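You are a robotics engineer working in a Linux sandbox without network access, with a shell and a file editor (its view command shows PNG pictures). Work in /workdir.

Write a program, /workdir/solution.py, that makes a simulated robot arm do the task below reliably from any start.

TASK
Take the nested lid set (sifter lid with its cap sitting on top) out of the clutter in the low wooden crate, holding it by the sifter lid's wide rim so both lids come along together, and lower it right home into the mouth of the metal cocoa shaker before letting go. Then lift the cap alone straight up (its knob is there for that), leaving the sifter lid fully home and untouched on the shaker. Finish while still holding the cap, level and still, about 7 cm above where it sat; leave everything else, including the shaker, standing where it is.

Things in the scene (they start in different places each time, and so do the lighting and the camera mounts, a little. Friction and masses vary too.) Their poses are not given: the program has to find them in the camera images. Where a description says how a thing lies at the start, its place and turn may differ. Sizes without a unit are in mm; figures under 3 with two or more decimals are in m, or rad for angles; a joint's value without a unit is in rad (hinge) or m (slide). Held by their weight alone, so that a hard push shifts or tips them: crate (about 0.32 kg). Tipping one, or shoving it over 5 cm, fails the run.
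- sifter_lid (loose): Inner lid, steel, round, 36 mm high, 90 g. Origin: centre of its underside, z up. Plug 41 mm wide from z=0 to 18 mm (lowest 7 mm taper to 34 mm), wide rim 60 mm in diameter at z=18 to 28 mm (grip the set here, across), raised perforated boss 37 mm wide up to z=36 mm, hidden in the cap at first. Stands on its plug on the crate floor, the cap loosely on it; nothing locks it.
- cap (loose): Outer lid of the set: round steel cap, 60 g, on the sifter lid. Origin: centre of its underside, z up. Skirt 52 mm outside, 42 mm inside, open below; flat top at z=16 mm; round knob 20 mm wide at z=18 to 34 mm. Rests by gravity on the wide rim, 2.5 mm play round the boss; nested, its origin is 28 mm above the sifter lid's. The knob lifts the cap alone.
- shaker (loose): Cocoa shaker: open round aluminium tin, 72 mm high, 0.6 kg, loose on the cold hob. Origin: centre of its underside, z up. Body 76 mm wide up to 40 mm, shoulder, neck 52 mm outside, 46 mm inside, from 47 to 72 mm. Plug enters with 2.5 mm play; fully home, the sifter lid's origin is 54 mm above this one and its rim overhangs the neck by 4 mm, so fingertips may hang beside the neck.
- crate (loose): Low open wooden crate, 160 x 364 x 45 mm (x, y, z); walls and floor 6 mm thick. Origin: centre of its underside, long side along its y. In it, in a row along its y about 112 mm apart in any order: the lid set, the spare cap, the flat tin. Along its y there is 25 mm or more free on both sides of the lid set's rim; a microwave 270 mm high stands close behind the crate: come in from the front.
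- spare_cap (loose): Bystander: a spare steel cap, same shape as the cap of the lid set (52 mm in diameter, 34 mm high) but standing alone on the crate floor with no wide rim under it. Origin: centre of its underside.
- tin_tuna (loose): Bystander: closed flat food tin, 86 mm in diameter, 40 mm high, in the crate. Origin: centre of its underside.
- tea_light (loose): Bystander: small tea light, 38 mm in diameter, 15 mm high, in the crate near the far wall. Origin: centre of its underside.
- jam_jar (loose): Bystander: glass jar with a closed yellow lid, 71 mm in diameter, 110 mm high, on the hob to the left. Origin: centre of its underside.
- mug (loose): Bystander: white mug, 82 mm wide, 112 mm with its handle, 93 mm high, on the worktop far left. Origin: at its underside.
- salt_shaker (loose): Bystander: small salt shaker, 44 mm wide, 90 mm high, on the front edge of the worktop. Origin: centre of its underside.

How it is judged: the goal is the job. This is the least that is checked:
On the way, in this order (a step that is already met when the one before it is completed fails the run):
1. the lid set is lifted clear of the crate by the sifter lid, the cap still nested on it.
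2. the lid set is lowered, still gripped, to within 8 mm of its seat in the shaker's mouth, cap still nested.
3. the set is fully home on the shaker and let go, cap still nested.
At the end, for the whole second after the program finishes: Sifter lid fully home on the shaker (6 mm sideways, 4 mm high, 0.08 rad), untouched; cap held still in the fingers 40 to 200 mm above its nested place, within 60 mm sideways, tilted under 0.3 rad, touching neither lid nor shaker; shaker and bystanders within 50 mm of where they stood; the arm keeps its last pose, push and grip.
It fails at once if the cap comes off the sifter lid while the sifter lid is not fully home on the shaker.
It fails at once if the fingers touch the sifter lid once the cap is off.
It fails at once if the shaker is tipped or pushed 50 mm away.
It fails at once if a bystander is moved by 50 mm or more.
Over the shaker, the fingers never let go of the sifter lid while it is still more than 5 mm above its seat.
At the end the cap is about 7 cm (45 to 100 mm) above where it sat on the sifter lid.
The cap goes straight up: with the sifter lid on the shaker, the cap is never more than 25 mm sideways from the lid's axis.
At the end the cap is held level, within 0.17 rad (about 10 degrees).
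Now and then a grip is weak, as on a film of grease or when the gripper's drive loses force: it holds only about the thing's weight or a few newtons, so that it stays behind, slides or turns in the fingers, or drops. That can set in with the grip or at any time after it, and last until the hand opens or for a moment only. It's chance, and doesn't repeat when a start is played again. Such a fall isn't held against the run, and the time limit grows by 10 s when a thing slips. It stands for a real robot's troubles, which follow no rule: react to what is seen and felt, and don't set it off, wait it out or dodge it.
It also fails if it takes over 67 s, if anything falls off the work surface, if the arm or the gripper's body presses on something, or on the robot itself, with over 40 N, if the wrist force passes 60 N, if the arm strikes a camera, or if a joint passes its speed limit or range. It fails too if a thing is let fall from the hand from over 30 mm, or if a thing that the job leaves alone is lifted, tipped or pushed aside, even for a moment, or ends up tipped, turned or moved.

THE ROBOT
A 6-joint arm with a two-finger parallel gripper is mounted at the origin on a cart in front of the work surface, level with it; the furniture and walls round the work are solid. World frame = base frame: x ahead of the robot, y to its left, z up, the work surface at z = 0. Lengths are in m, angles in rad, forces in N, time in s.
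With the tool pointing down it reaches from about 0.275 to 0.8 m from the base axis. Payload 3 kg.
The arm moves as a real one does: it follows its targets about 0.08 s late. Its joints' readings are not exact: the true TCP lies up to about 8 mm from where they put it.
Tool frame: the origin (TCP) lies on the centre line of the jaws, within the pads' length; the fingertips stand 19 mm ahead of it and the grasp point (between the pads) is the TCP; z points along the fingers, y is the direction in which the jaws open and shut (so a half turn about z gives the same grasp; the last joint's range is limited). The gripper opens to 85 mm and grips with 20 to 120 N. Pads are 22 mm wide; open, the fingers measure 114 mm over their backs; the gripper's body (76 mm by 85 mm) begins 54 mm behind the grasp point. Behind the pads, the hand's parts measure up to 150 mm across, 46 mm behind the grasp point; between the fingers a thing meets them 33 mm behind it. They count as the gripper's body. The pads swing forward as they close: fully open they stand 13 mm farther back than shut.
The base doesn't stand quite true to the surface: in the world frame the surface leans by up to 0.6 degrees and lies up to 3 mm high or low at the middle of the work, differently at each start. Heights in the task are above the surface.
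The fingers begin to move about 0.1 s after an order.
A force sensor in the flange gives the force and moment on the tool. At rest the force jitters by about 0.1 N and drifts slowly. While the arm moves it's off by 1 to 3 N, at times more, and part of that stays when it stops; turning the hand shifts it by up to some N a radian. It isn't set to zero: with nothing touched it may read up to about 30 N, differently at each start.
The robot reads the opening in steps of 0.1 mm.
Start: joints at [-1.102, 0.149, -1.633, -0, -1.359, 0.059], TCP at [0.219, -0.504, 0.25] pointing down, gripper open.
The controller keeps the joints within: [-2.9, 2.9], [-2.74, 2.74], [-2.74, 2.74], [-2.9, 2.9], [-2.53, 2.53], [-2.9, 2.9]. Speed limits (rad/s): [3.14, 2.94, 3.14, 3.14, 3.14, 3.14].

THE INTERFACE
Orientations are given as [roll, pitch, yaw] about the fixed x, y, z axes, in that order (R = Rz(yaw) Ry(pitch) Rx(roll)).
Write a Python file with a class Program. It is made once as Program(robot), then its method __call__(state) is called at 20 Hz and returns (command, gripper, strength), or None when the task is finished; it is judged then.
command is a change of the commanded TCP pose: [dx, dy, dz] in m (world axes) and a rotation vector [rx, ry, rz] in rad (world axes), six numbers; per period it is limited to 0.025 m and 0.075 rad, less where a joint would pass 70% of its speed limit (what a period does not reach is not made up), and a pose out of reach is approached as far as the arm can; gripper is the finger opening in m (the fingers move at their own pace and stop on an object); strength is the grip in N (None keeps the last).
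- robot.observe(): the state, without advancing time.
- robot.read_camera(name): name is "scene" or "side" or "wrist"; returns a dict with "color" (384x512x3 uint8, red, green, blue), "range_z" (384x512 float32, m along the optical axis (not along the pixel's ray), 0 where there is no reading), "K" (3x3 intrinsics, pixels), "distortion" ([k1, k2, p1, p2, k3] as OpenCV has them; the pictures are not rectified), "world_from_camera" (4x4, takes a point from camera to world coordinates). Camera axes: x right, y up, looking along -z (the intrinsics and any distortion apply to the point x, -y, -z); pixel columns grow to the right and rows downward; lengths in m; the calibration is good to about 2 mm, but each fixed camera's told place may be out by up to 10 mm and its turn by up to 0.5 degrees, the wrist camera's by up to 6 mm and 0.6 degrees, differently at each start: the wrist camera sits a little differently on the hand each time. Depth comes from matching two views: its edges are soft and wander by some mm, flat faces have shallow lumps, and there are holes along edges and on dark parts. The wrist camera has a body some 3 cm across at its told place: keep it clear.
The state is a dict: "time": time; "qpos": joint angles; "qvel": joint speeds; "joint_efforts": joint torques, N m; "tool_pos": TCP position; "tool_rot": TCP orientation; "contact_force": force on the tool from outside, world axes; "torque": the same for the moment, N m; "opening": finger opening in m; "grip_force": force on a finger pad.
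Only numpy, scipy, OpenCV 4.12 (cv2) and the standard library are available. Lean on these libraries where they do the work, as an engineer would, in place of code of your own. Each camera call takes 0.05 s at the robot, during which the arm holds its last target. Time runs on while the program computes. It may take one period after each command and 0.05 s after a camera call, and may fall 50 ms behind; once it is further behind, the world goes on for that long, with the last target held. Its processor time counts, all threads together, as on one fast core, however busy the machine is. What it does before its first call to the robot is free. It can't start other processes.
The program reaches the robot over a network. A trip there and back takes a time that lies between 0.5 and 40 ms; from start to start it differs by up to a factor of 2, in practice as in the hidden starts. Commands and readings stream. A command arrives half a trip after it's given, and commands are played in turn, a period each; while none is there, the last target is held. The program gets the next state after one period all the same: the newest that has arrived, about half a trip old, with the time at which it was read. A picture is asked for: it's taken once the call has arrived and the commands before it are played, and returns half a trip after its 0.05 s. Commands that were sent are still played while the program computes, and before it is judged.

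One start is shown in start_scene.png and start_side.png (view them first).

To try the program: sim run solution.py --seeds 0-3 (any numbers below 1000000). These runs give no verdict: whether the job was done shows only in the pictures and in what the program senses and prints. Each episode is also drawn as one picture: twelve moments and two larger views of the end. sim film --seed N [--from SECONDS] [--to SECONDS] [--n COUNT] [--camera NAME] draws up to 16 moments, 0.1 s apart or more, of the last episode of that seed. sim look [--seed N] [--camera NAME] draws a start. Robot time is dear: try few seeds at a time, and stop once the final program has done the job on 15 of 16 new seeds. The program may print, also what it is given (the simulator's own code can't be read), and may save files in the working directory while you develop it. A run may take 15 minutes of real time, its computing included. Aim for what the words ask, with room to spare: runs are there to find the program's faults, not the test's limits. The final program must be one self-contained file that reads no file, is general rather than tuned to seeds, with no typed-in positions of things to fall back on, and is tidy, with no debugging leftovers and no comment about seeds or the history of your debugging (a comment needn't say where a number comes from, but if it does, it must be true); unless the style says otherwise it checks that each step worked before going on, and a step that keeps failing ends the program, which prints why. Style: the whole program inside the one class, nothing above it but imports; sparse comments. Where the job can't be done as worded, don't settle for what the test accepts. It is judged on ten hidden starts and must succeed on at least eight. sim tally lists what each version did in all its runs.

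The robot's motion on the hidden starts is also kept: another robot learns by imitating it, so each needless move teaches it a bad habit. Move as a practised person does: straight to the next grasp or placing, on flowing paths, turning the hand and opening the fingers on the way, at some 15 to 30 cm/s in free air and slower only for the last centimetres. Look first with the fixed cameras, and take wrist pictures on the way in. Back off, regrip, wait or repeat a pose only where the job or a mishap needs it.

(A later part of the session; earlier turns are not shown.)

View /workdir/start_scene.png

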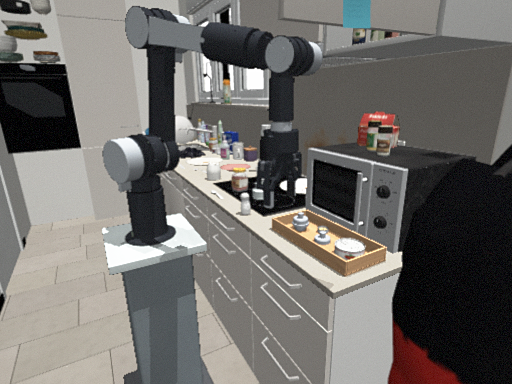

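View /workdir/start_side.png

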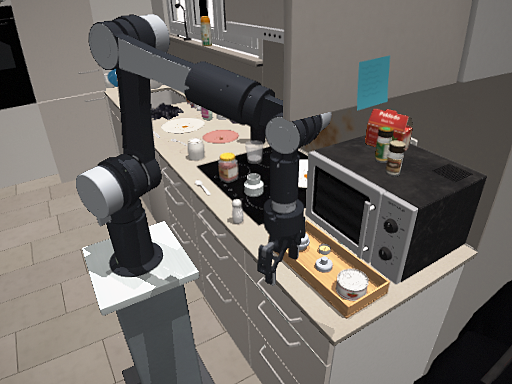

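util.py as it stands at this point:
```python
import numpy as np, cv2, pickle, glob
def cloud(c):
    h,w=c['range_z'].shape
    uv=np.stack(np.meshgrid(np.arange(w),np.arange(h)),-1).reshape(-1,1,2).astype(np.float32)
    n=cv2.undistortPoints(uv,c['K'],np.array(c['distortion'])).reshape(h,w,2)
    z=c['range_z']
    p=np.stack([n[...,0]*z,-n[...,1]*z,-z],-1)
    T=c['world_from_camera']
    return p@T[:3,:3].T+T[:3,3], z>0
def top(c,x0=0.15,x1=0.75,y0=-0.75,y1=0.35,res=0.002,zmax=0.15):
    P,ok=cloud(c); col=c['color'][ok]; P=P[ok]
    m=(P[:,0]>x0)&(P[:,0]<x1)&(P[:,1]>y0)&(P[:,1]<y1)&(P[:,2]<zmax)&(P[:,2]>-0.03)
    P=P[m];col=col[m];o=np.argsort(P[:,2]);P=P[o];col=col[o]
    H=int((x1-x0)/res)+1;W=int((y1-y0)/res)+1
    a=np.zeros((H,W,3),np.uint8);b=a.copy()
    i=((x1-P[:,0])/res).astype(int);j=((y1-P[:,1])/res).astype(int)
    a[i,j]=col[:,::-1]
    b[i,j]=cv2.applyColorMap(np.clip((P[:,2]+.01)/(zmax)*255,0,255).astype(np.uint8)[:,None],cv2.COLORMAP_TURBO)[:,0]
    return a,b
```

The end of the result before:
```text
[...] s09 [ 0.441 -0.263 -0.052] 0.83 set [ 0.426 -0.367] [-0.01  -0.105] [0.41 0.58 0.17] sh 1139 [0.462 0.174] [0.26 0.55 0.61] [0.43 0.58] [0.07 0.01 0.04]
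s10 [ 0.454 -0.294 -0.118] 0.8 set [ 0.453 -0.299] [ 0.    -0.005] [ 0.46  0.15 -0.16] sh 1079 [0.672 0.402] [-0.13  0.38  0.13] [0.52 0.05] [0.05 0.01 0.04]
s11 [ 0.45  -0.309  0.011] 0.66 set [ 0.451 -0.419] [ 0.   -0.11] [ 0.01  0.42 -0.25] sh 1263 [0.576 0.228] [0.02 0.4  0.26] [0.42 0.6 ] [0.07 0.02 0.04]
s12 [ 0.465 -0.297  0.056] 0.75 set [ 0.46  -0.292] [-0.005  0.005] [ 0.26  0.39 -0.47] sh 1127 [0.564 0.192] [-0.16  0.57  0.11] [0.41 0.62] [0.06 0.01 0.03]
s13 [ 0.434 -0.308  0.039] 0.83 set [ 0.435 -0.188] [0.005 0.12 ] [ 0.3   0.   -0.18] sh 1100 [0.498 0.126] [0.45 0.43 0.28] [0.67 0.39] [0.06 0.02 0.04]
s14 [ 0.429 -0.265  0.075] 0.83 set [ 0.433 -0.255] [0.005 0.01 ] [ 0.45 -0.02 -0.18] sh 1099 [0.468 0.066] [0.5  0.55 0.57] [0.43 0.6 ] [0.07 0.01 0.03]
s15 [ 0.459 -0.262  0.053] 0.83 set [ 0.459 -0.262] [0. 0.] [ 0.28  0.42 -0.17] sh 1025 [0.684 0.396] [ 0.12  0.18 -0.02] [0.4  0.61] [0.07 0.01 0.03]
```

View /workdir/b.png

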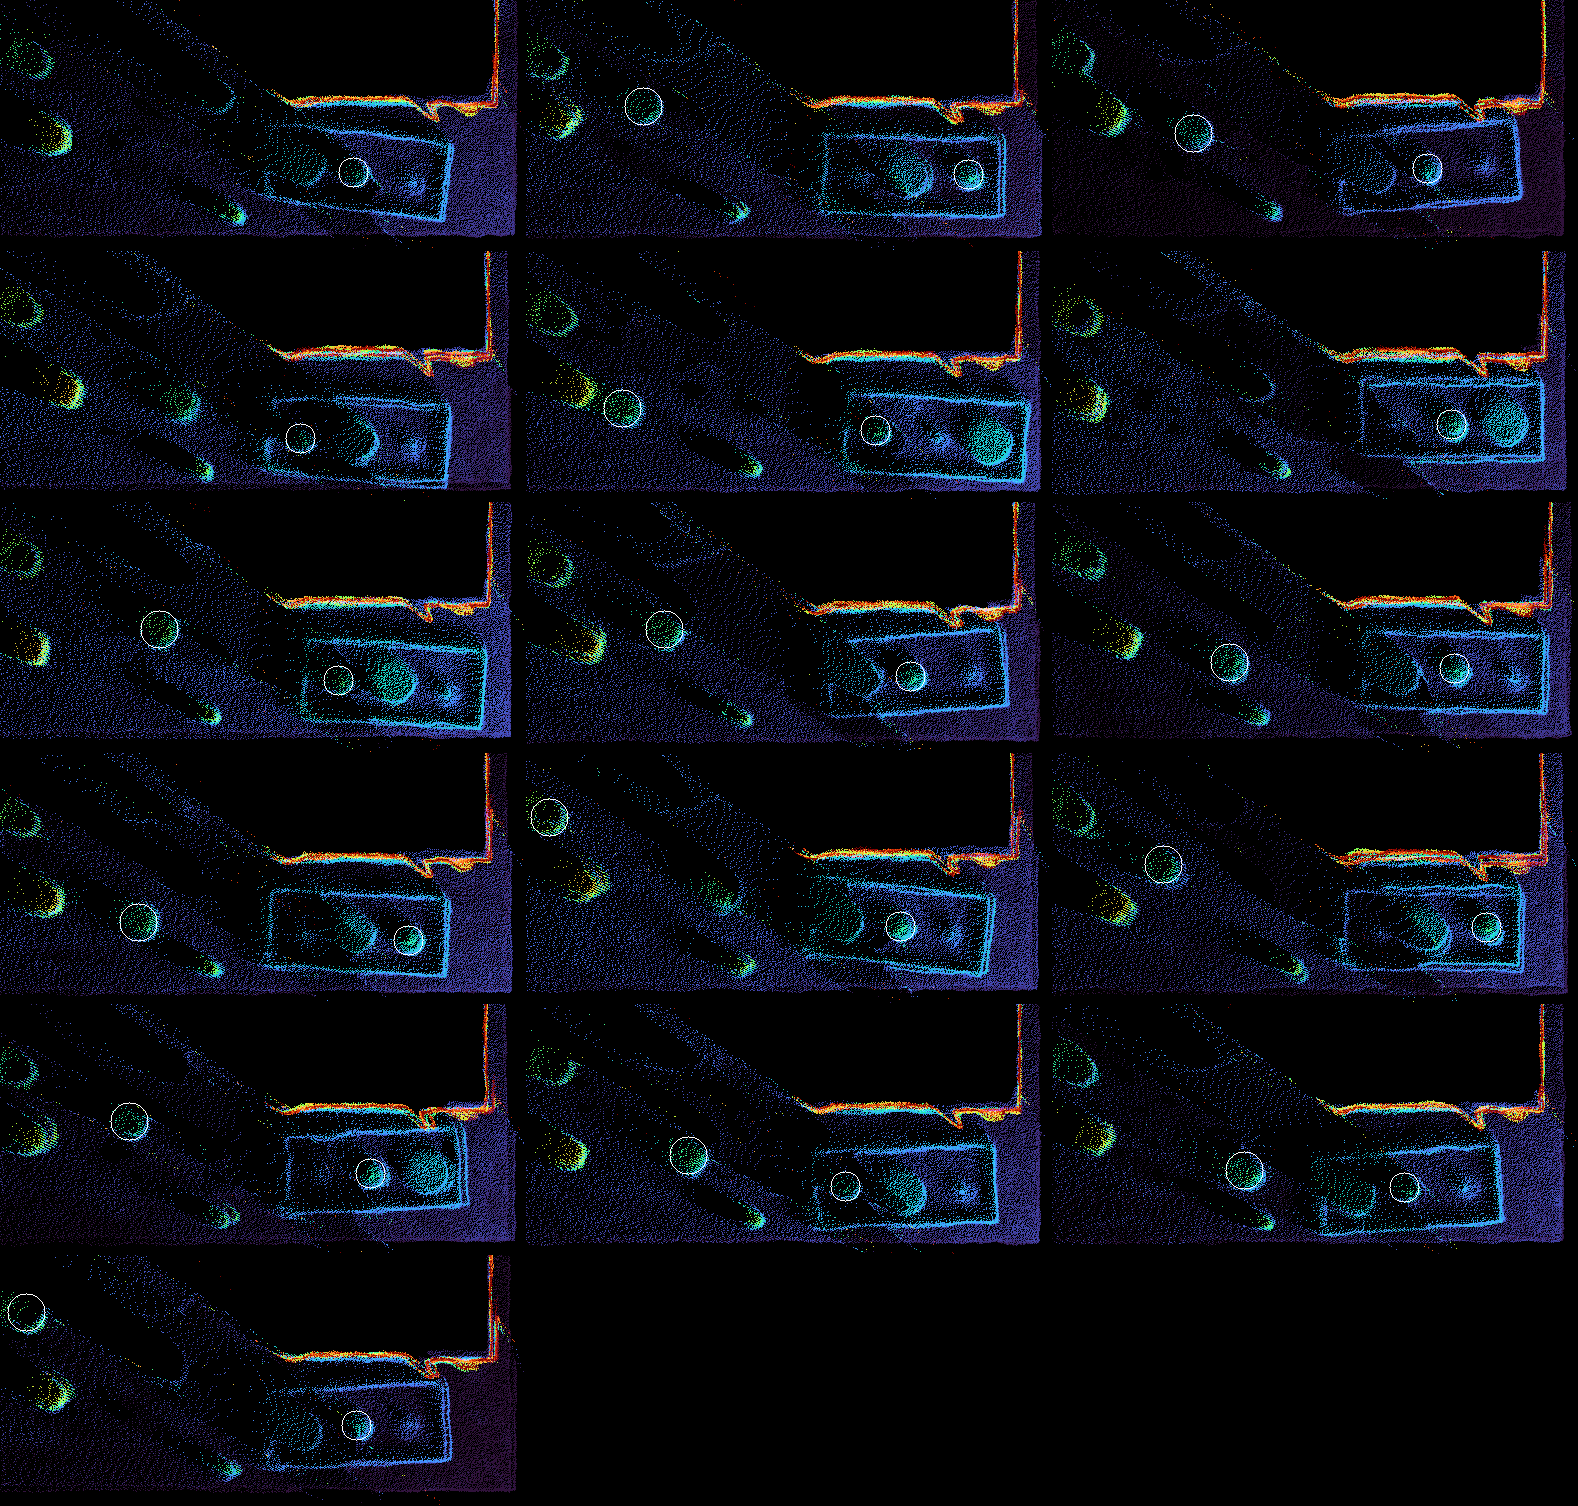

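```bash
cd /workdir; (sed '/^if __name__/,$d' coarse.py; cat <<'E'
import pickle,time
from scipy.spatial.transform import Rotation as Ro
class Program(Coarse):
    def __init__(s,r):
        Coarse.__init__(s);s.r=r;s.g=None;s.log=[];s.pics=[]
    def __call__(s,st):
        s.st=st
        if s.g is None: s.p=st['tool_pos'].copy();s.R=Ro.from_euler('xyz',st['tool_rot']);s.w=0.085;s.g=s.run()
        o=next(s.g,None); s.log.append((st,s.p.copy(),s.w))
        if o is None: pickle.dump((s.log,s.pics),open('/workdir/data/new.pkl','wb'))
        return o
    def pic(s,n,tag):
        v=s.r.read_camera(n);s.pics.append((tag,n,v,s.st,s.r.observe()));return v
    def go(s,p,yaw,T,at=()):
        p0=s.p.copy();R0=s.R;rv=(Ro.from_euler('xyz',[np.pi,0,yaw])*R0.inv()).as_rotvec();n=int(T*20)
        for i in range(1,n+1):
            u=i/n;u=u*u*(3-2*u);q=p0+(np.array(p)-p0)*u;R=Ro.from_rotvec(rv*u)*R0
            c=np.r_[q-s.p,(R*s.R.inv()).as_rotvec()];s.p=q;s.R=R
            yield c,s.w,40
            if i in at: s.pic('wrist','mv')
    def wait(s,n):
        for i in range(n): yield np.zeros(6),s.w,40
    def run(c):
        V=[c.unpack(n,c.pic(n,'start')) for n in('scene','side')];c.pic('wrist','start')
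        cr,q,n=c.crate(V)
        g=np.mgrid[-0.05:0.051:0.005,-0.15:0.151:0.005].reshape(2,-1).T
        R=np.array([[np.cos(cr[2]),-np.sin(cr[2])],[np.sin(cr[2]),np.cos(cr[2])]])
        xy=g@R.T+cr[:2]
        a=xy[sum(c.match(v,c.SET,xy,0.006) for v in V).argmax()]
        yield from c.go([a[0],a[1],0.13],cr[2],1.8,(22,28,32))
        yield from c.wait(6);c.pic('wrist','h130')
        yield from c.go([a[0],a[1],0.095],cr[2],0.5)
        yield from c.wait(6);c.pic('wrist','h095');c.pic('scene','set');c.pic('side','set')
        for w in (0.06,0.02,0.0):
            c.w=w;yield from c.wait(14);c.pic('wrist','w%g'%w)
        c.w=0.06
        sh={0:(0.615,0.02),4:(0.486,0.258),10:(0.52,0.05)}[SEED]
        yield from c.go([0.44,-0.06,0.14],0.4,1.5)
        yield from c.go([sh[0]-0.04,sh[1]-0.03,0.14],0.8,1.3,(18,))
        yield from c.wait(6);c.pic('wrist','sh0')
        yield from c.go([sh[0],sh[1],0.125],0.8,0.5)
        yield from c.wait(6);c.pic('wrist','sh1')
E
) > p2.tmpl
for s in 0 4; do sed "s/SEED/$s/" p2.tmpl > probe2.py; sim run probe2.py --seeds $s; mv data/new.pkl data/m$s.pkl; done
cat > v2.py <<'E'
from util import *
import sys
log,pics=pickle.load(open(sys.argv[1],'rb'))
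t=[]
for tag,n,v,s0,s1 in pics:
    im=v['color'][...,::-1].copy();cv2.putText(im,tag+' %.2f'%s0['time'],(5,20),0,0.6,(0,0,255),2);t.append(im)
    if n=='wrist' and tag in('h095','sh1','w0.02','sh0'):
        P,ok=cloud(v);t.append(cv2.applyColorMap(np.clip(P[...,2]/0.13*255,0,255).astype(np.uint8),cv2.COLORMAP_TURBO)*ok[...,None].astype(np.uint8))
    print(tag,n,round(s0['time'],3),round(s1['time'],3),s0['tool_pos'].round(4),s1['tool_pos'].round(4),v['world_from_camera'][:3,3].round(4),s1['opening'])
t=t[2:]
while len(t)%4:t.append(t[0]*0)
cv2.imwrite('a.png',np.vstack([np.hstack(t[i:i+4]) for i in range(0,len(t),4)]))
E
python3 v2.py data/m0.pkl
```

View /workdir/a.png

```text
seed 0: ran (11.19 s)
  peaks (forces smoothed over 0.04 s; joint_speed as a share of its limit): {'wrist_N': 1.67, 'joint_speed': 0.22}
seed 0 drawn, picture: /workdir/pics/film_17_0.png
1 run
seed 4: ran (11.22 s)
  peaks (forces smoothed over 0.04 s; joint_speed as a share of its limit): {'wrist_N': 14.19, 'joint_speed': 0.23}
seed 4 drawn, picture: /workdir/pics/film_18_4.png
1 run
start scene 0.0 0.058 [ 0.2191 -0.5042  0.2498] [ 0.2191 -0.5042  0.2497] [-0.1557 -1.0918  0.4365] 0.08536200000000001
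start side 0.0 0.117 [ 0.2191 -0.5042  0.2498] [ 0.2191 -0.5042  0.2497] [-0.1379 -0.994   0.7473] 0.08536200000000001
start wrist 0.0 0.175 [ 0.2191 -0.5042  0.2498] [ 0.2191 -0.5042  0.2497] [ 0.2644 -0.5583  0.3733] 0.08536200000000001
mv wrist 1.275 1.342 [ 0.3543 -0.462   0.1775] [ 0.3662 -0.4585  0.1712] [ 0.4253 -0.4752  0.3001] 0.084993
mv wrist 1.642 1.708 [ 0.4068 -0.4474  0.1513] [ 0.416  -0.4444  0.146 ] [ 0.4785 -0.4427  0.2741] 0.084993
mv wrist 1.908 1.975 [ 0.4329 -0.4403  0.1387] [ 0.4392 -0.4386  0.1354] [ 0.5031 -0.427   0.2619] 0.084993
h130 wrist 2.475 2.533 [ 0.4506 -0.436   0.1302] [ 0.4506 -0.436   0.1302] [ 0.5185 -0.4177  0.2538] 0.084993
h095 wrist 3.333 3.392 [ 0.4509 -0.4363  0.0947] [ 0.4509 -0.4363  0.0947] [ 0.5189 -0.418   0.2184] 0.084993
set scene 3.333 3.45 [ 0.4509 -0.4363  0.0947] [ 0.4509 -0.4363  0.0947] [-0.1557 -1.0918  0.4365] 0.084993
set side 3.333 3.517 [ 0.4509 -0.4363  0.0947] [ 0.4509 -0.4363  0.0947] [-0.1379 -0.994   0.7473] 0.084993
w0.06 wrist 4.217 4.283 [ 0.4506 -0.4355  0.094 ] [ 0.4506 -0.4355  0.0941] [ 0.5186 -0.4175  0.2177] 0.060024
w0.02 wrist 4.983 5.05 [ 0.4509 -0.4358  0.0953] [ 0.4509 -0.4358  0.0953] [ 0.5187 -0.4176  0.219 ] 0.020049
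w0 wrist 5.75 5.808 [ 0.4509 -0.4358  0.0953] [ 0.4509 -0.4358  0.0953] [ 0.5187 -0.4176  0.219 ] 0.0
mv wrist 8.208 8.267 [ 0.5328 -0.0258  0.1404] [ 0.5409 -0.0228  0.1403] [0.5739 0.0324 0.2642] 0.060024
sh0 wrist 8.967 9.025 [ 0.5749 -0.0099  0.1398] [ 0.5749 -0.0099  0.1398] [0.6077 0.0523 0.2635] 0.060024
sh1 wrist 9.825 9.892 [0.6154 0.0207 0.1244] [0.6154 0.0207 0.1244] [0.6481 0.0829 0.2481] 0.060024
```

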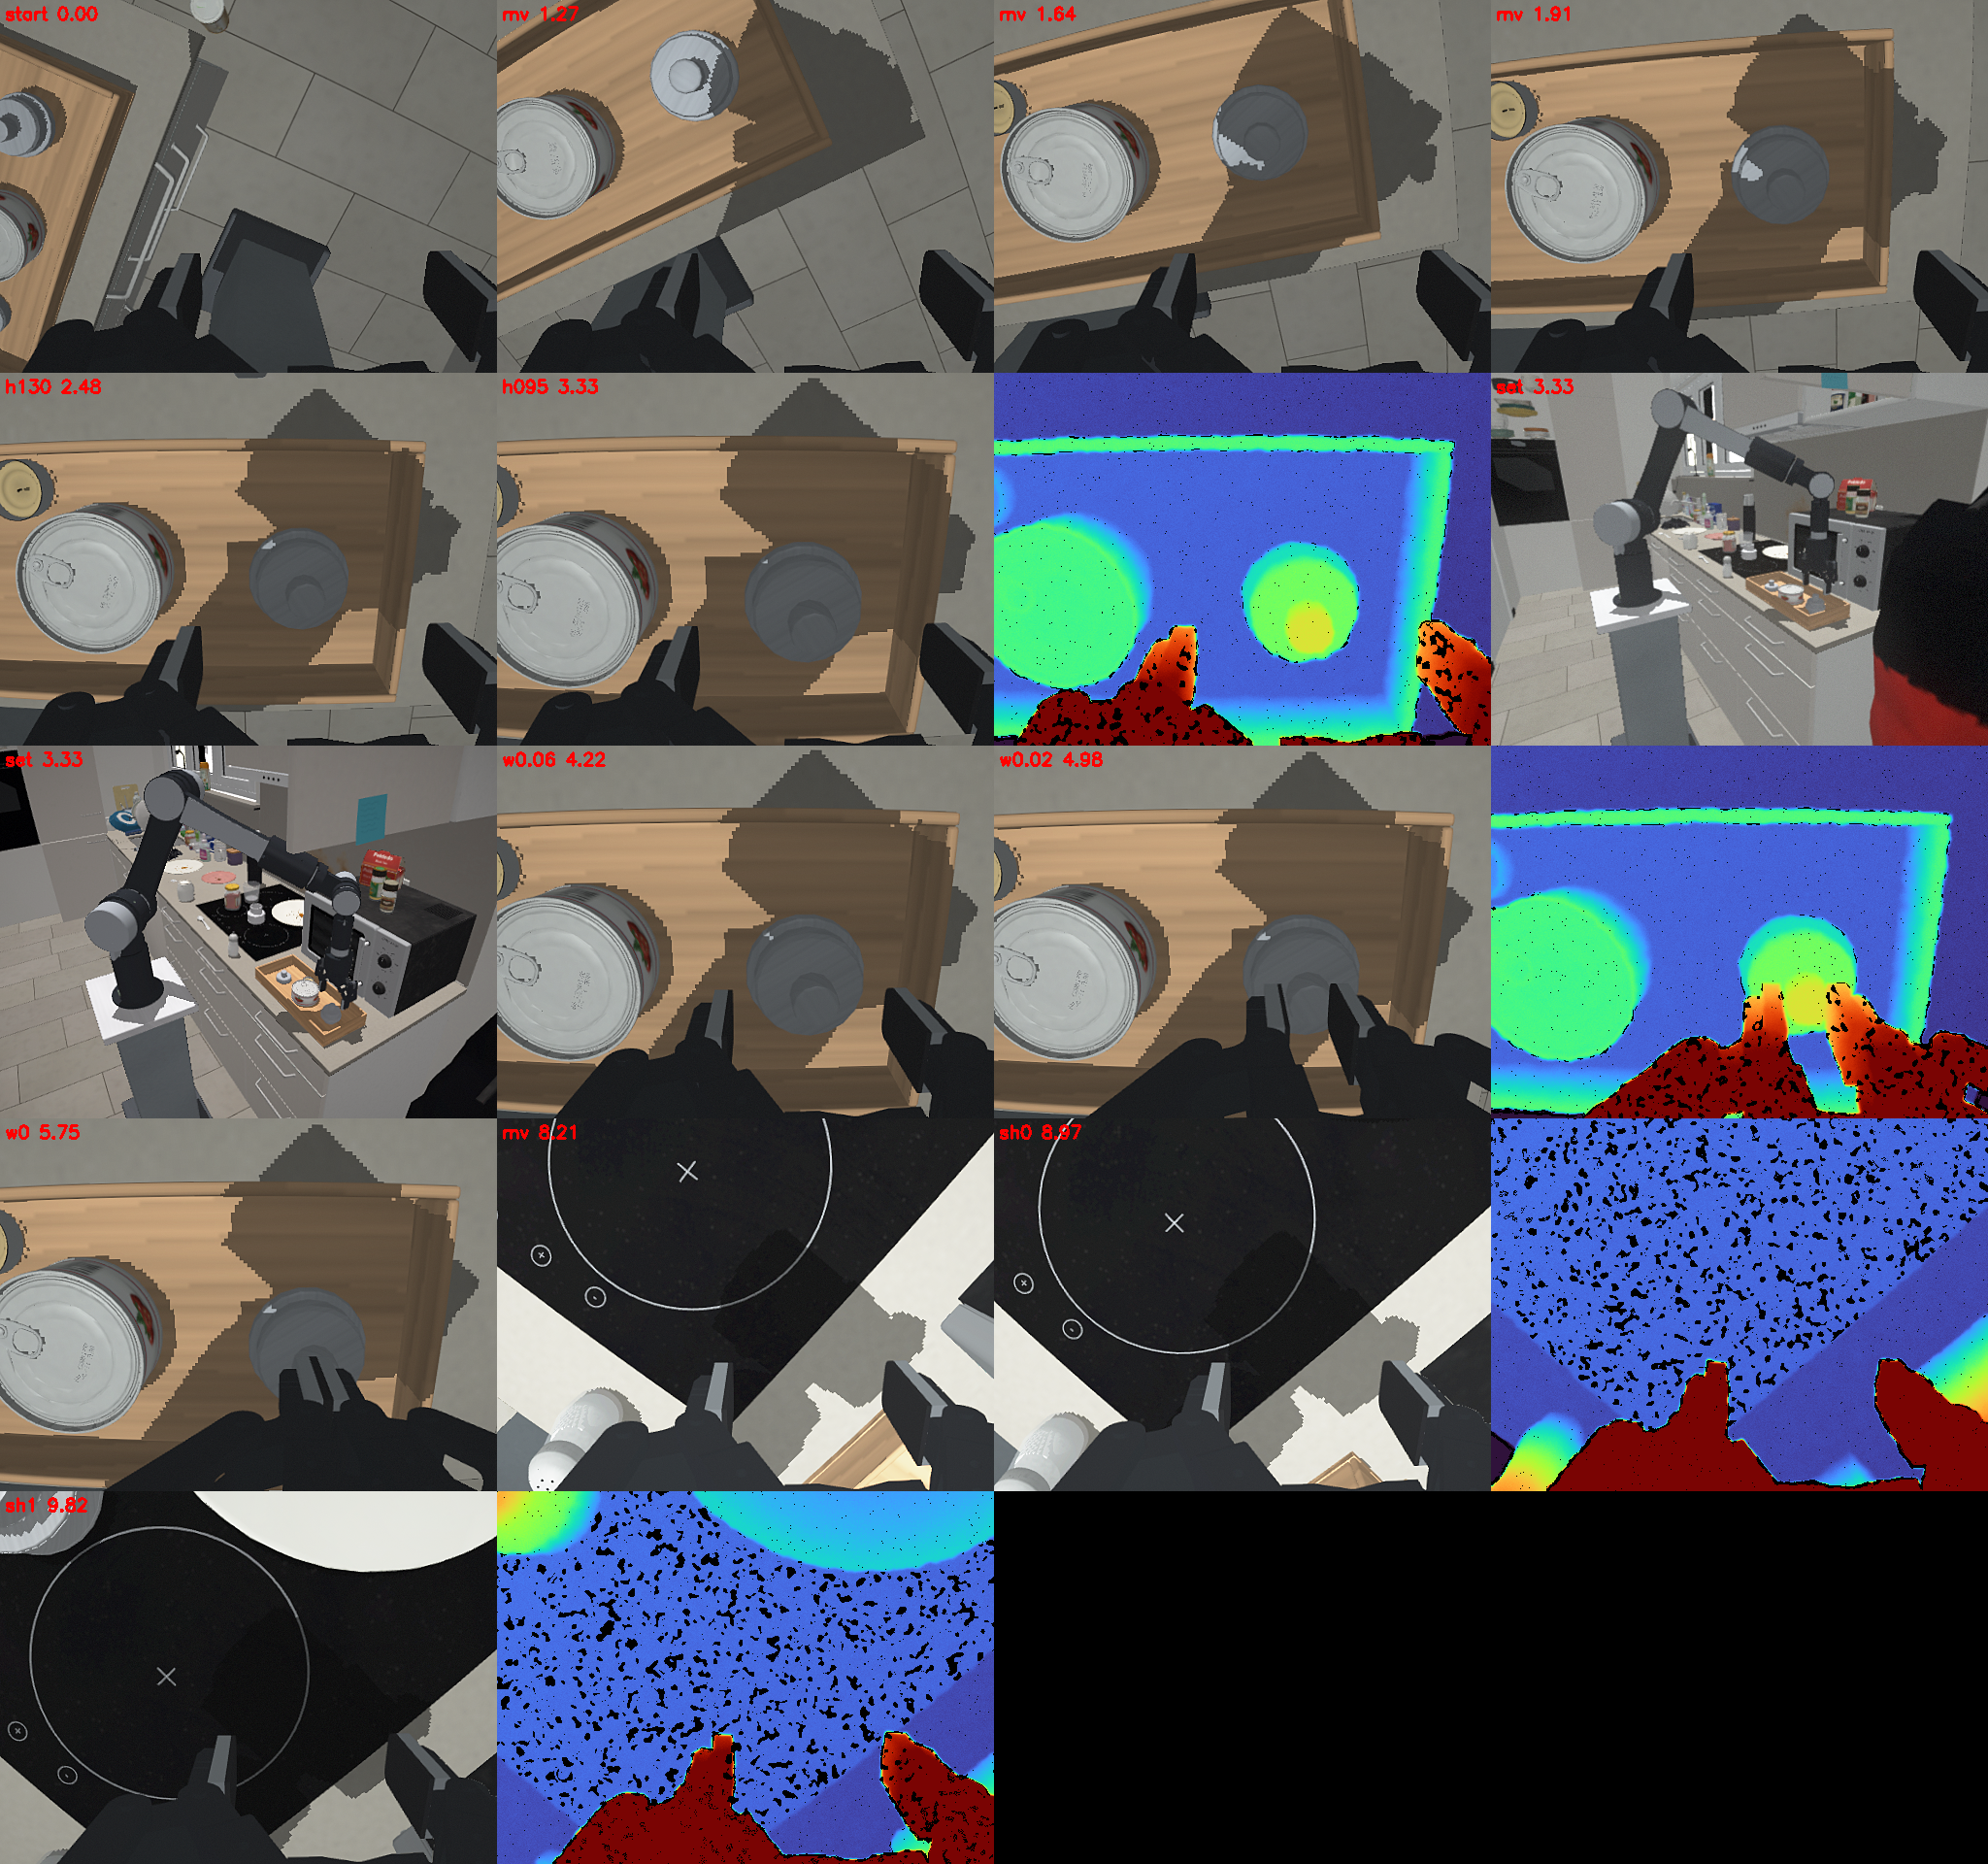

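```bash
cd /workdir; python3 v2.py data/m4.pkl; python3 -c "
import pickle,numpy as np
np.set_printoptions(suppress=True,linewidth=200)
log,_=pickle.load(open('data/m4.pkl','rb'))
for s,p,w in log[::2]: print(round(s['time'],2),p.round(4),((s['tool_pos']-p)*1000).round(1),(s['contact_force']-log[0][0]['contact_force']).round(1),w,round(s['opening'],4),round(s['grip_force'],1))
"
```

View /workdir/a.png

```text
start scene 0.0 0.058 [ 0.2191 -0.5042  0.2497] [ 0.2191 -0.5042  0.2498] [-0.1421 -1.0634  0.4729] 0.08536200000000001
start side 0.0 0.117 [ 0.2191 -0.5042  0.2497] [ 0.2191 -0.5042  0.2497] [-0.1269 -0.984   0.7833] 0.08536200000000001
start wrist 0.0 0.175 [ 0.2191 -0.5042  0.2497] [ 0.2191 -0.5042  0.2498] [ 0.2644 -0.5583  0.3733] 0.08536200000000001
mv wrist 1.275 1.342 [ 0.3512 -0.3525  0.18  ] [ 0.3629 -0.3396  0.1756] [ 0.4213 -0.3655  0.3031] 0.084993
mv wrist 1.642 1.708 [ 0.4022 -0.2959  0.1562] [ 0.4111 -0.2855  0.1512] [ 0.4729 -0.2918  0.2796] 0.084993
mv wrist 1.908 1.975 [ 0.426  -0.267   0.1404] [ 0.4311 -0.2597  0.1356] [ 0.496  -0.2552  0.2636] 0.084993
h130 wrist 2.475 2.542 [ 0.4415 -0.2487  0.13  ] [ 0.4416 -0.2488  0.1301] [ 0.5102 -0.2332  0.2536] 0.084993
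h095 wrist 3.342 3.408 [ 0.442  -0.249   0.0948] [ 0.442  -0.249   0.0948] [ 0.5107 -0.2334  0.2184] 0.084993
set scene 3.342 3.467 [ 0.442  -0.249   0.0948] [ 0.442  -0.249   0.0948] [-0.1421 -1.0634  0.4729] 0.084993
set side 3.342 3.525 [ 0.442  -0.249   0.0948] [ 0.442  -0.249   0.0948] [-0.1269 -0.984   0.7833] 0.084993
w0.06 wrist 4.225 4.292 [ 0.4414 -0.2487  0.0943] [ 0.4415 -0.2487  0.0947] [ 0.5102 -0.2332  0.2179] 0.060024
w0.02 wrist 4.992 5.058 [ 0.4418 -0.2489  0.0954] [ 0.4418 -0.2489  0.0954] [ 0.5104 -0.2333  0.2191] 0.020049
w0 wrist 5.758 5.825 [ 0.4419 -0.2489  0.0959] [ 0.4419 -0.2489  0.0959] [ 0.5104 -0.2333  0.2196] 0.0
mv wrist 8.225 8.292 [0.4409 0.1359 0.1411] [0.4415 0.155  0.1411] [0.4808 0.1962 0.2649] 0.060024
sh0 wrist 8.992 9.058 [0.445  0.2281 0.1406] [0.4453 0.2283 0.1409] [0.4776 0.2903 0.2644] 0.060024
sh1 wrist 9.858 9.925 [0.4858 0.2576 0.1241] [0.4859 0.2578 0.1241] [0.5189 0.32   0.2476] 0.060024
0.0 [ 0.2196 -0.5037  0.2495] [-0.5 -0.6  0.3] [0. 0. 0.] 0.085 0.0854 0.0
0.28 [ 0.2234 -0.4992  0.2474] [-4.4 -5.   2.4] [-0.  -0.1 -0.1] 0.085 0.0854 0.0
0.38 [ 0.2308 -0.4908  0.2435] [-10.6 -11.8   5.3] [-0.9 -0.3  0.1] 0.085 0.085 0.0
0.47 [ 0.241  -0.4791  0.2379] [-14.9 -16.6   6.5] [-0.   0.3 -0.2] 0.085 0.085 0.0
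0.57 [ 0.2539 -0.4644  0.231 ] [-17.8 -19.8   8.3] [-0.9  0.   0.2] 0.085 0.085 0.0
0.68 [ 0.2687 -0.4473  0.223 ] [-20.1 -22.5  10.4] [ 0.5 -0.6  1.3] 0.085 0.085 0.0
0.78 [ 0.2852 -0.4284  0.2142] [-22.2 -25.1  11.8] [ 0.2 -0.1  0.6] 0.085 0.085 0.0
0.88 [ 0.3028 -0.4082  0.2047] [-23.9 -26.9  12.8] [1.4 0.1 0.2] 0.085 0.085 0.0
0.97 [ 0.3211 -0.3873  0.1949] [-25.  -28.1  13.4] [ 1.  -1.8 -0.4] 0.085 0.085 0.0
1.07 [ 0.3397 -0.366   0.1849] [-25.5 -28.7  13.7] [1.7 0.1 1.2] 0.085 0.085 0.0
1.18 [ 0.358 -0.345  0.175] [-25.3 -28.5  13.7] [1.  0.1 0.3] 0.085 0.085 0.0
1.27 [ 0.3756 -0.3248  0.1656] [-24.4 -27.7  14.4] [ 1.5 -0.7 -0.1] 0.085 0.085 0.0
1.44 [ 0.3921 -0.306   0.1567] [-20.5 -24.1  16. ] [ 1.5 -2.3  0.1] 0.085 0.085 0.0
1.54 [ 0.4069 -0.2889  0.1487] [-20.2 -25.3  16.4] [ 2.  -2.2 -0.7] 0.085 0.085 0.0
1.64 [ 0.4197 -0.2742  0.1418] [-17.6 -21.7  14.3] [ 2.3 -1.3  0.1] 0.085 0.085 0.0
1.81 [ 0.43   -0.2624  0.1363] [-13.1 -15.6  10.6] [ 1.9 -1.7  0.4] 0.085 0.085 0.0
1.91 [ 0.4373 -0.2541  0.1324] [-11.3 -13.    8. ] [ 3.2 -1.  -0.2] 0.085 0.085 0.0
2.08 [ 0.4412 -0.2496  0.1303] [-7.4 -5.1  1.8] [ 2.8 -1.4  1. ] 0.085 0.085 0.0
2.17 [ 0.4417 -0.249   0.13  ] [-4.1 -0.9 -0.7] [ 2.7 -0.7  0.6] 0.085 0.085 0.0
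2.27 [ 0.4417 -0.249   0.13  ] [-1.5  0.8 -1.2] [ 2.1 -0.5 -0.5] 0.085 0.085 0.0
2.38 [ 0.4417 -0.249   0.13  ] [-0.6  0.5 -0.4] [ 2.5 -0.9  0.2] 0.085 0.085 0.0
2.48 [ 0.4417 -0.249   0.129 ] [-0.3  0.3  0.9] [ 2.2 -0.8  0.2] 0.085 0.085 0.0
2.64 [ 0.4417 -0.249   0.1224] [0.  0.2 7.7] [ 1.8 -0.4  0.6] 0.085 0.085 0.0
2.74 [ 0.4417 -0.249   0.1125] [ 2.2 -0.9 15.5] [ 1.9 -0.   0.8] 0.085 0.085 0.0
2.84 [ 0.4417 -0.249   0.1026] [ 4.5 -2.  18.2] [ 3.7 -0.5  0.8] 0.085 0.085 0.0
2.94 [ 0.4417 -0.249   0.096 ] [ 2.9 -1.2 12.5] [ 3.1  0.7 -0.1] 0.085 0.085 0.0
3.04 [ 0.4417 -0.249   0.095 ] [ 1.  -0.3  3.4] [ 2.4 -1.1 -1. ] 0.085 0.085 0.0
3.14 [ 0.4417 -0.249   0.095 ] [ 0.3  0.  -0.2] [ 2.7 -0.7  0.3] 0.085 0.085 0.0
3.24 [ 0.4417 -0.249   0.095 ] [ 0.3  0.  -0.2] [ 2.8 -0.6  0.4] 0.085 0.085 0.0
3.34 [ 0.4417 -0.249   0.095 ] [ 0.3  0.  -0.2] [ 3.1 -0.8  1. ] 0.06 0.085 0.0
3.62 [ 0.4417 -0.249   0.095 ] [ 0.3  0.  -0.2] [ 2.9 -0.7  0.7] 0.06 0.085 0.0
3.73 [ 0.4417 -0.249   0.095 ] [ 0.3  0.  -0.2] [ 3.  -0.9  0.8] 0.06 0.0739 0.0
3.83 [ 0.4417 -0.249   0.095 ] [ 0.3  0.  -0.2] [ 3.5 -0.6  0.8] 0.06 0.0606 0.0
3.92 [ 0.4417 -0.249   0.095 ] [-0.3  0.3 -0.7] [ 2.9 -0.5  0.1] 0.06 0.06 0.0
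4.03 [ 0.4417 -0.249   0.095 ] [-0.4  0.4 -0.8] [ 2.9 -0.7  0.2] 0.06 0.06 0.0
4.12 [ 0.4417 -0.249   0.095 ] [-0.4  0.4 -0.8] [ 3.  -0.4  0.4] 0.06 0.06 0.0
4.22 [ 0.4417 -0.249   0.095 ] [-0.4  0.4 -0.7] [ 3.2 -0.7  0.2] 0.02 0.06 0.0
4.39 [ 0.4417 -0.249   0.095 ] [-0.   0.2  0.2] [ 2.9 -0.9 -0.1] 0.02 0.06 0.0
4.49 [ 0.4417 -0.249   0.095 ] [0.  0.2 0.3] [ 3.  -0.7 -0.2] 0.02 0.0481 0.0
4.59 [ 0.4417 -0.249   0.095 ] [0.  0.2 0.3] [ 3.  -0.8 -0.1] 0.02 0.0331 0.0
4.69 [ 0.4417 -0.249   0.095 ] [0.1 0.1 0.4] [ 3.2 -2.4  9.4] 0.02 0.0203 4.8
4.79 [ 0.4417 -0.249   0.095 ] [0.1 0.1 0.4] [ 2.8 -3.2 10. ] 0.02 0.02 4.9
4.89 [ 0.4417 -0.249   0.095 ] [0.1 0.1 0.4] [ 2.7 -3.   9.8] 0.02 0.02 4.9
4.99 [ 0.4417 -0.249   0.095 ] [0.1 0.1 0.4] [ 2.9 -2.9 10. ] 0.0 0.02 4.9
5.16 [ 0.4417 -0.249   0.095 ] [0.1 0.1 0.4] [ 2.9 -3.   9.8] 0.0 0.02 4.9
5.26 [ 0.4417 -0.249   0.095 ] [0.2 0.1 0.9] [ 2.7 -0.9  9.5] 0.0 0.008 4.9
5.36 [ 0.4417 -0.249   0.095 ] [0.2 0.1 0.9] [ 2.8 -0.7  0.3] 0.0 0.0 0.0
5.46 [ 0.4417 -0.249   0.095 ] [0.2 0.1 0.9] [ 3.1 -1.   0.3] 0.0 0.0 0.0
5.56 [ 0.4417 -0.249   0.095 ] [0.2 0.1 0.9] [ 2.9 -0.6  0. ] 0.0 0.0 0.0
5.66 [ 0.4417 -0.249   0.095 ] [0.2 0.1 0.9] [ 2.9 -0.4 -0.1] 0.0 0.0 0.0
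5.76 [ 0.4417 -0.2484  0.0951] [ 0.2 -0.5  0.7] [ 2.9 -0.6  0. ] 0.06 0.0 0.0
5.92 [ 0.4417 -0.2437  0.0963] [ 0.3 -5.2 -0.4] [ 3.2 -1.   0.1] 0.06 0.0 0.0
6.03 [ 0.4416 -0.235   0.0983] [ -0.6 -13.3  -2.1] [ 3.1 -2.9  4. ] 0.06 0.0121 2.2
6.12 [ 0.4415 -0.223   0.1012] [ -0.8 -19.1  -3.6] [ 2.3 -2.2 -0.8] 0.06 0.0271 0.0
6.22 [ 0.4413 -0.2082  0.1047] [ -0.4 -22.   -4.6] [ 3.6 -1.   0.2] 0.06 0.0419 0.0
6.33 [ 0.4412 -0.1914  0.1087] [ -0.3 -23.5  -4.9] [ 2.5 -1.7 -0.6] 0.06 0.0568 0.0
6.42 [ 0.441  -0.1733  0.113 ] [  0.2 -24.7  -5.1] [ 2.8 -1.2 -1.4] 0.06 0.06 0.0
6.53 [ 0.4409 -0.1545  0.1175] [  0.3 -25.5  -5.3] [ 3.9 -0.9 -0.1] 0.06 0.06 0.0
6.62 [ 0.4407 -0.1357  0.122 ] [  0.4 -25.6  -5.2] [ 3.4 -1.  -0.4] 0.06 0.06 0.0
6.72 [ 0.4405 -0.1176  0.1263] [  0.4 -24.9  -5. ] [ 2.8 -0.1 -0.2] 0.06 0.06 0.0
6.83 [ 0.4404 -0.1008  0.1303] [  0.4 -23.2  -4.5] [ 3.5 -0.4  0.3] 0.06 0.06 0.0
6.92 [ 0.4402 -0.0861  0.1338] [  0.4 -20.6  -3.8] [ 4.3 -0.1  0.6] 0.06 0.06 0.0
7.03 [ 0.4401 -0.074   0.1367] [  0.4 -17.   -2.9] [ 3.7 -0.3  0.3] 0.06 0.06 0.0
7.12 [ 0.44   -0.0653  0.1387] [  0.4 -12.5  -1.8] [ 4.3 -1.2 -0.8] 0.06 0.06 0.0
7.22 [ 0.44   -0.0606  0.1399] [ 0.4 -6.8 -0.7] [ 3.6 -0.8  0. ] 0.06 0.06 0.0
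7.33 [ 0.44   -0.0588  0.14  ] [ 0.3 -2.5  0.4] [4.7 0.  0.4] 0.06 0.06 0.0
7.42 [ 0.4402 -0.0494  0.14  ] [ 0.1 -9.6  0.7] [ 3.7 -1.1 -0.1] 0.06 0.06 0.0
7.53 [ 0.4406 -0.0321  0.14  ] [ -0.3 -21.3   0.4] [ 4.2 -2.   0.2] 0.06 0.06 0.0
7.62 [ 0.4411 -0.0086  0.14  ] [ -0.7 -30.7   0.2] [ 4.3 -1.3  0.2] 0.06 0.06 0.0
7.72 [0.4417 0.0196 0.14  ] [ -0.8 -37.7   0.3] [ 4.5 -1.2  0.1] 0.06 0.06 0.0
7.83 [0.4423 0.051  0.14  ] [ -1.2 -42.5   0.4] [ 4.8 -1.6 -0. ] 0.06 0.06 0.0
7.92 [0.443 0.084 0.14 ] [ -3.5 -45.4   0.3] [ 4.2  0.6 -0.5] 0.06 0.06 0.0
8.03 [0.4437 0.117  0.14  ] [ -4.6 -46.2   0.5] [ 4.2 -0.3  0.5] 0.06 0.06 0.0
8.12 [0.4443 0.1484 0.14  ] [ -4.3 -44.6   1. ] [ 4.6 -1.  -0.4] 0.06 0.06 0.0
8.22 [0.4449 0.1766 0.14  ] [ -4.  -40.7   1.1] [ 5.3 -0.2  0.4] 0.06 0.06 0.0
8.39 [0.4454 0.2001 0.14  ] [ -3.5 -31.4   0.6] [ 3.7 -1.2 -0.4] 0.06 0.06 0.0
8.49 [0.4458 0.2174 0.14  ] [ -3.1 -27.4   1.1] [ 3.6  1.  -0. ] 0.06 0.06 0.0
8.59 [0.446  0.2268 0.14  ] [ -2.5 -16.5   1.1] [ 4.1 -0.1 -0.7] 0.06 0.06 0.0
8.69 [0.446 0.228 0.14 ] [-2.  -4.7  0.8] [ 5.2  0.9 -0.2] 0.06 0.06 0.0
8.79 [0.446 0.228 0.14 ] [-1.4 -0.2  0.4] [4.5 0.2 0. ] 0.06 0.06 0.0
8.89 [0.446 0.228 0.14 ] [-1.3 -0.1  0.3] [ 4.  -0.5  0.2] 0.06 0.06 0.0
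8.99 [0.4471 0.2288 0.1396] [-2.1 -0.7  1. ] [ 4.4 -0.2 -0.1] 0.06 0.06 0.0
9.16 [0.4546 0.2345 0.1368] [-8.8 -5.9  3.9] [ 3.9 -0.3  0.4] 0.06 0.06 0.0
9.26 [0.466  0.243  0.1325] [-15.3 -11.5   6.7] [ 3.9 -0.8  0.3] 0.06 0.06 0.0
9.36 [0.4774 0.2515 0.1282] [-16.4 -13.4   7.4] [ 4.7 -0.2  0.9] 0.06 0.06 0.0
9.46 [0.4849 0.2572 0.1254] [-12.3 -10.5   5.2] [ 4.8 -0.2  0.7] 0.06 0.06 0.0
9.56 [0.486 0.258 0.125] [-4.  -4.3  1.3] [ 5.2 -0.2  0.4] 0.06 0.06 0.0
9.66 [0.486 0.258 0.125] [-0.4 -1.3 -0.9] [5.6 0.3 0.2] 0.06 0.06 0.0
9.76 [0.486 0.258 0.125] [-0.4 -0.7 -0.9] [ 4.7 -0.2 -0.1] 0.06 0.06 0.0
9.86 [0.486 0.258 0.125] [-0.2 -0.4 -0.9] [ 4.9 -0.4  0.2] 0.06 0.06 0.0
```

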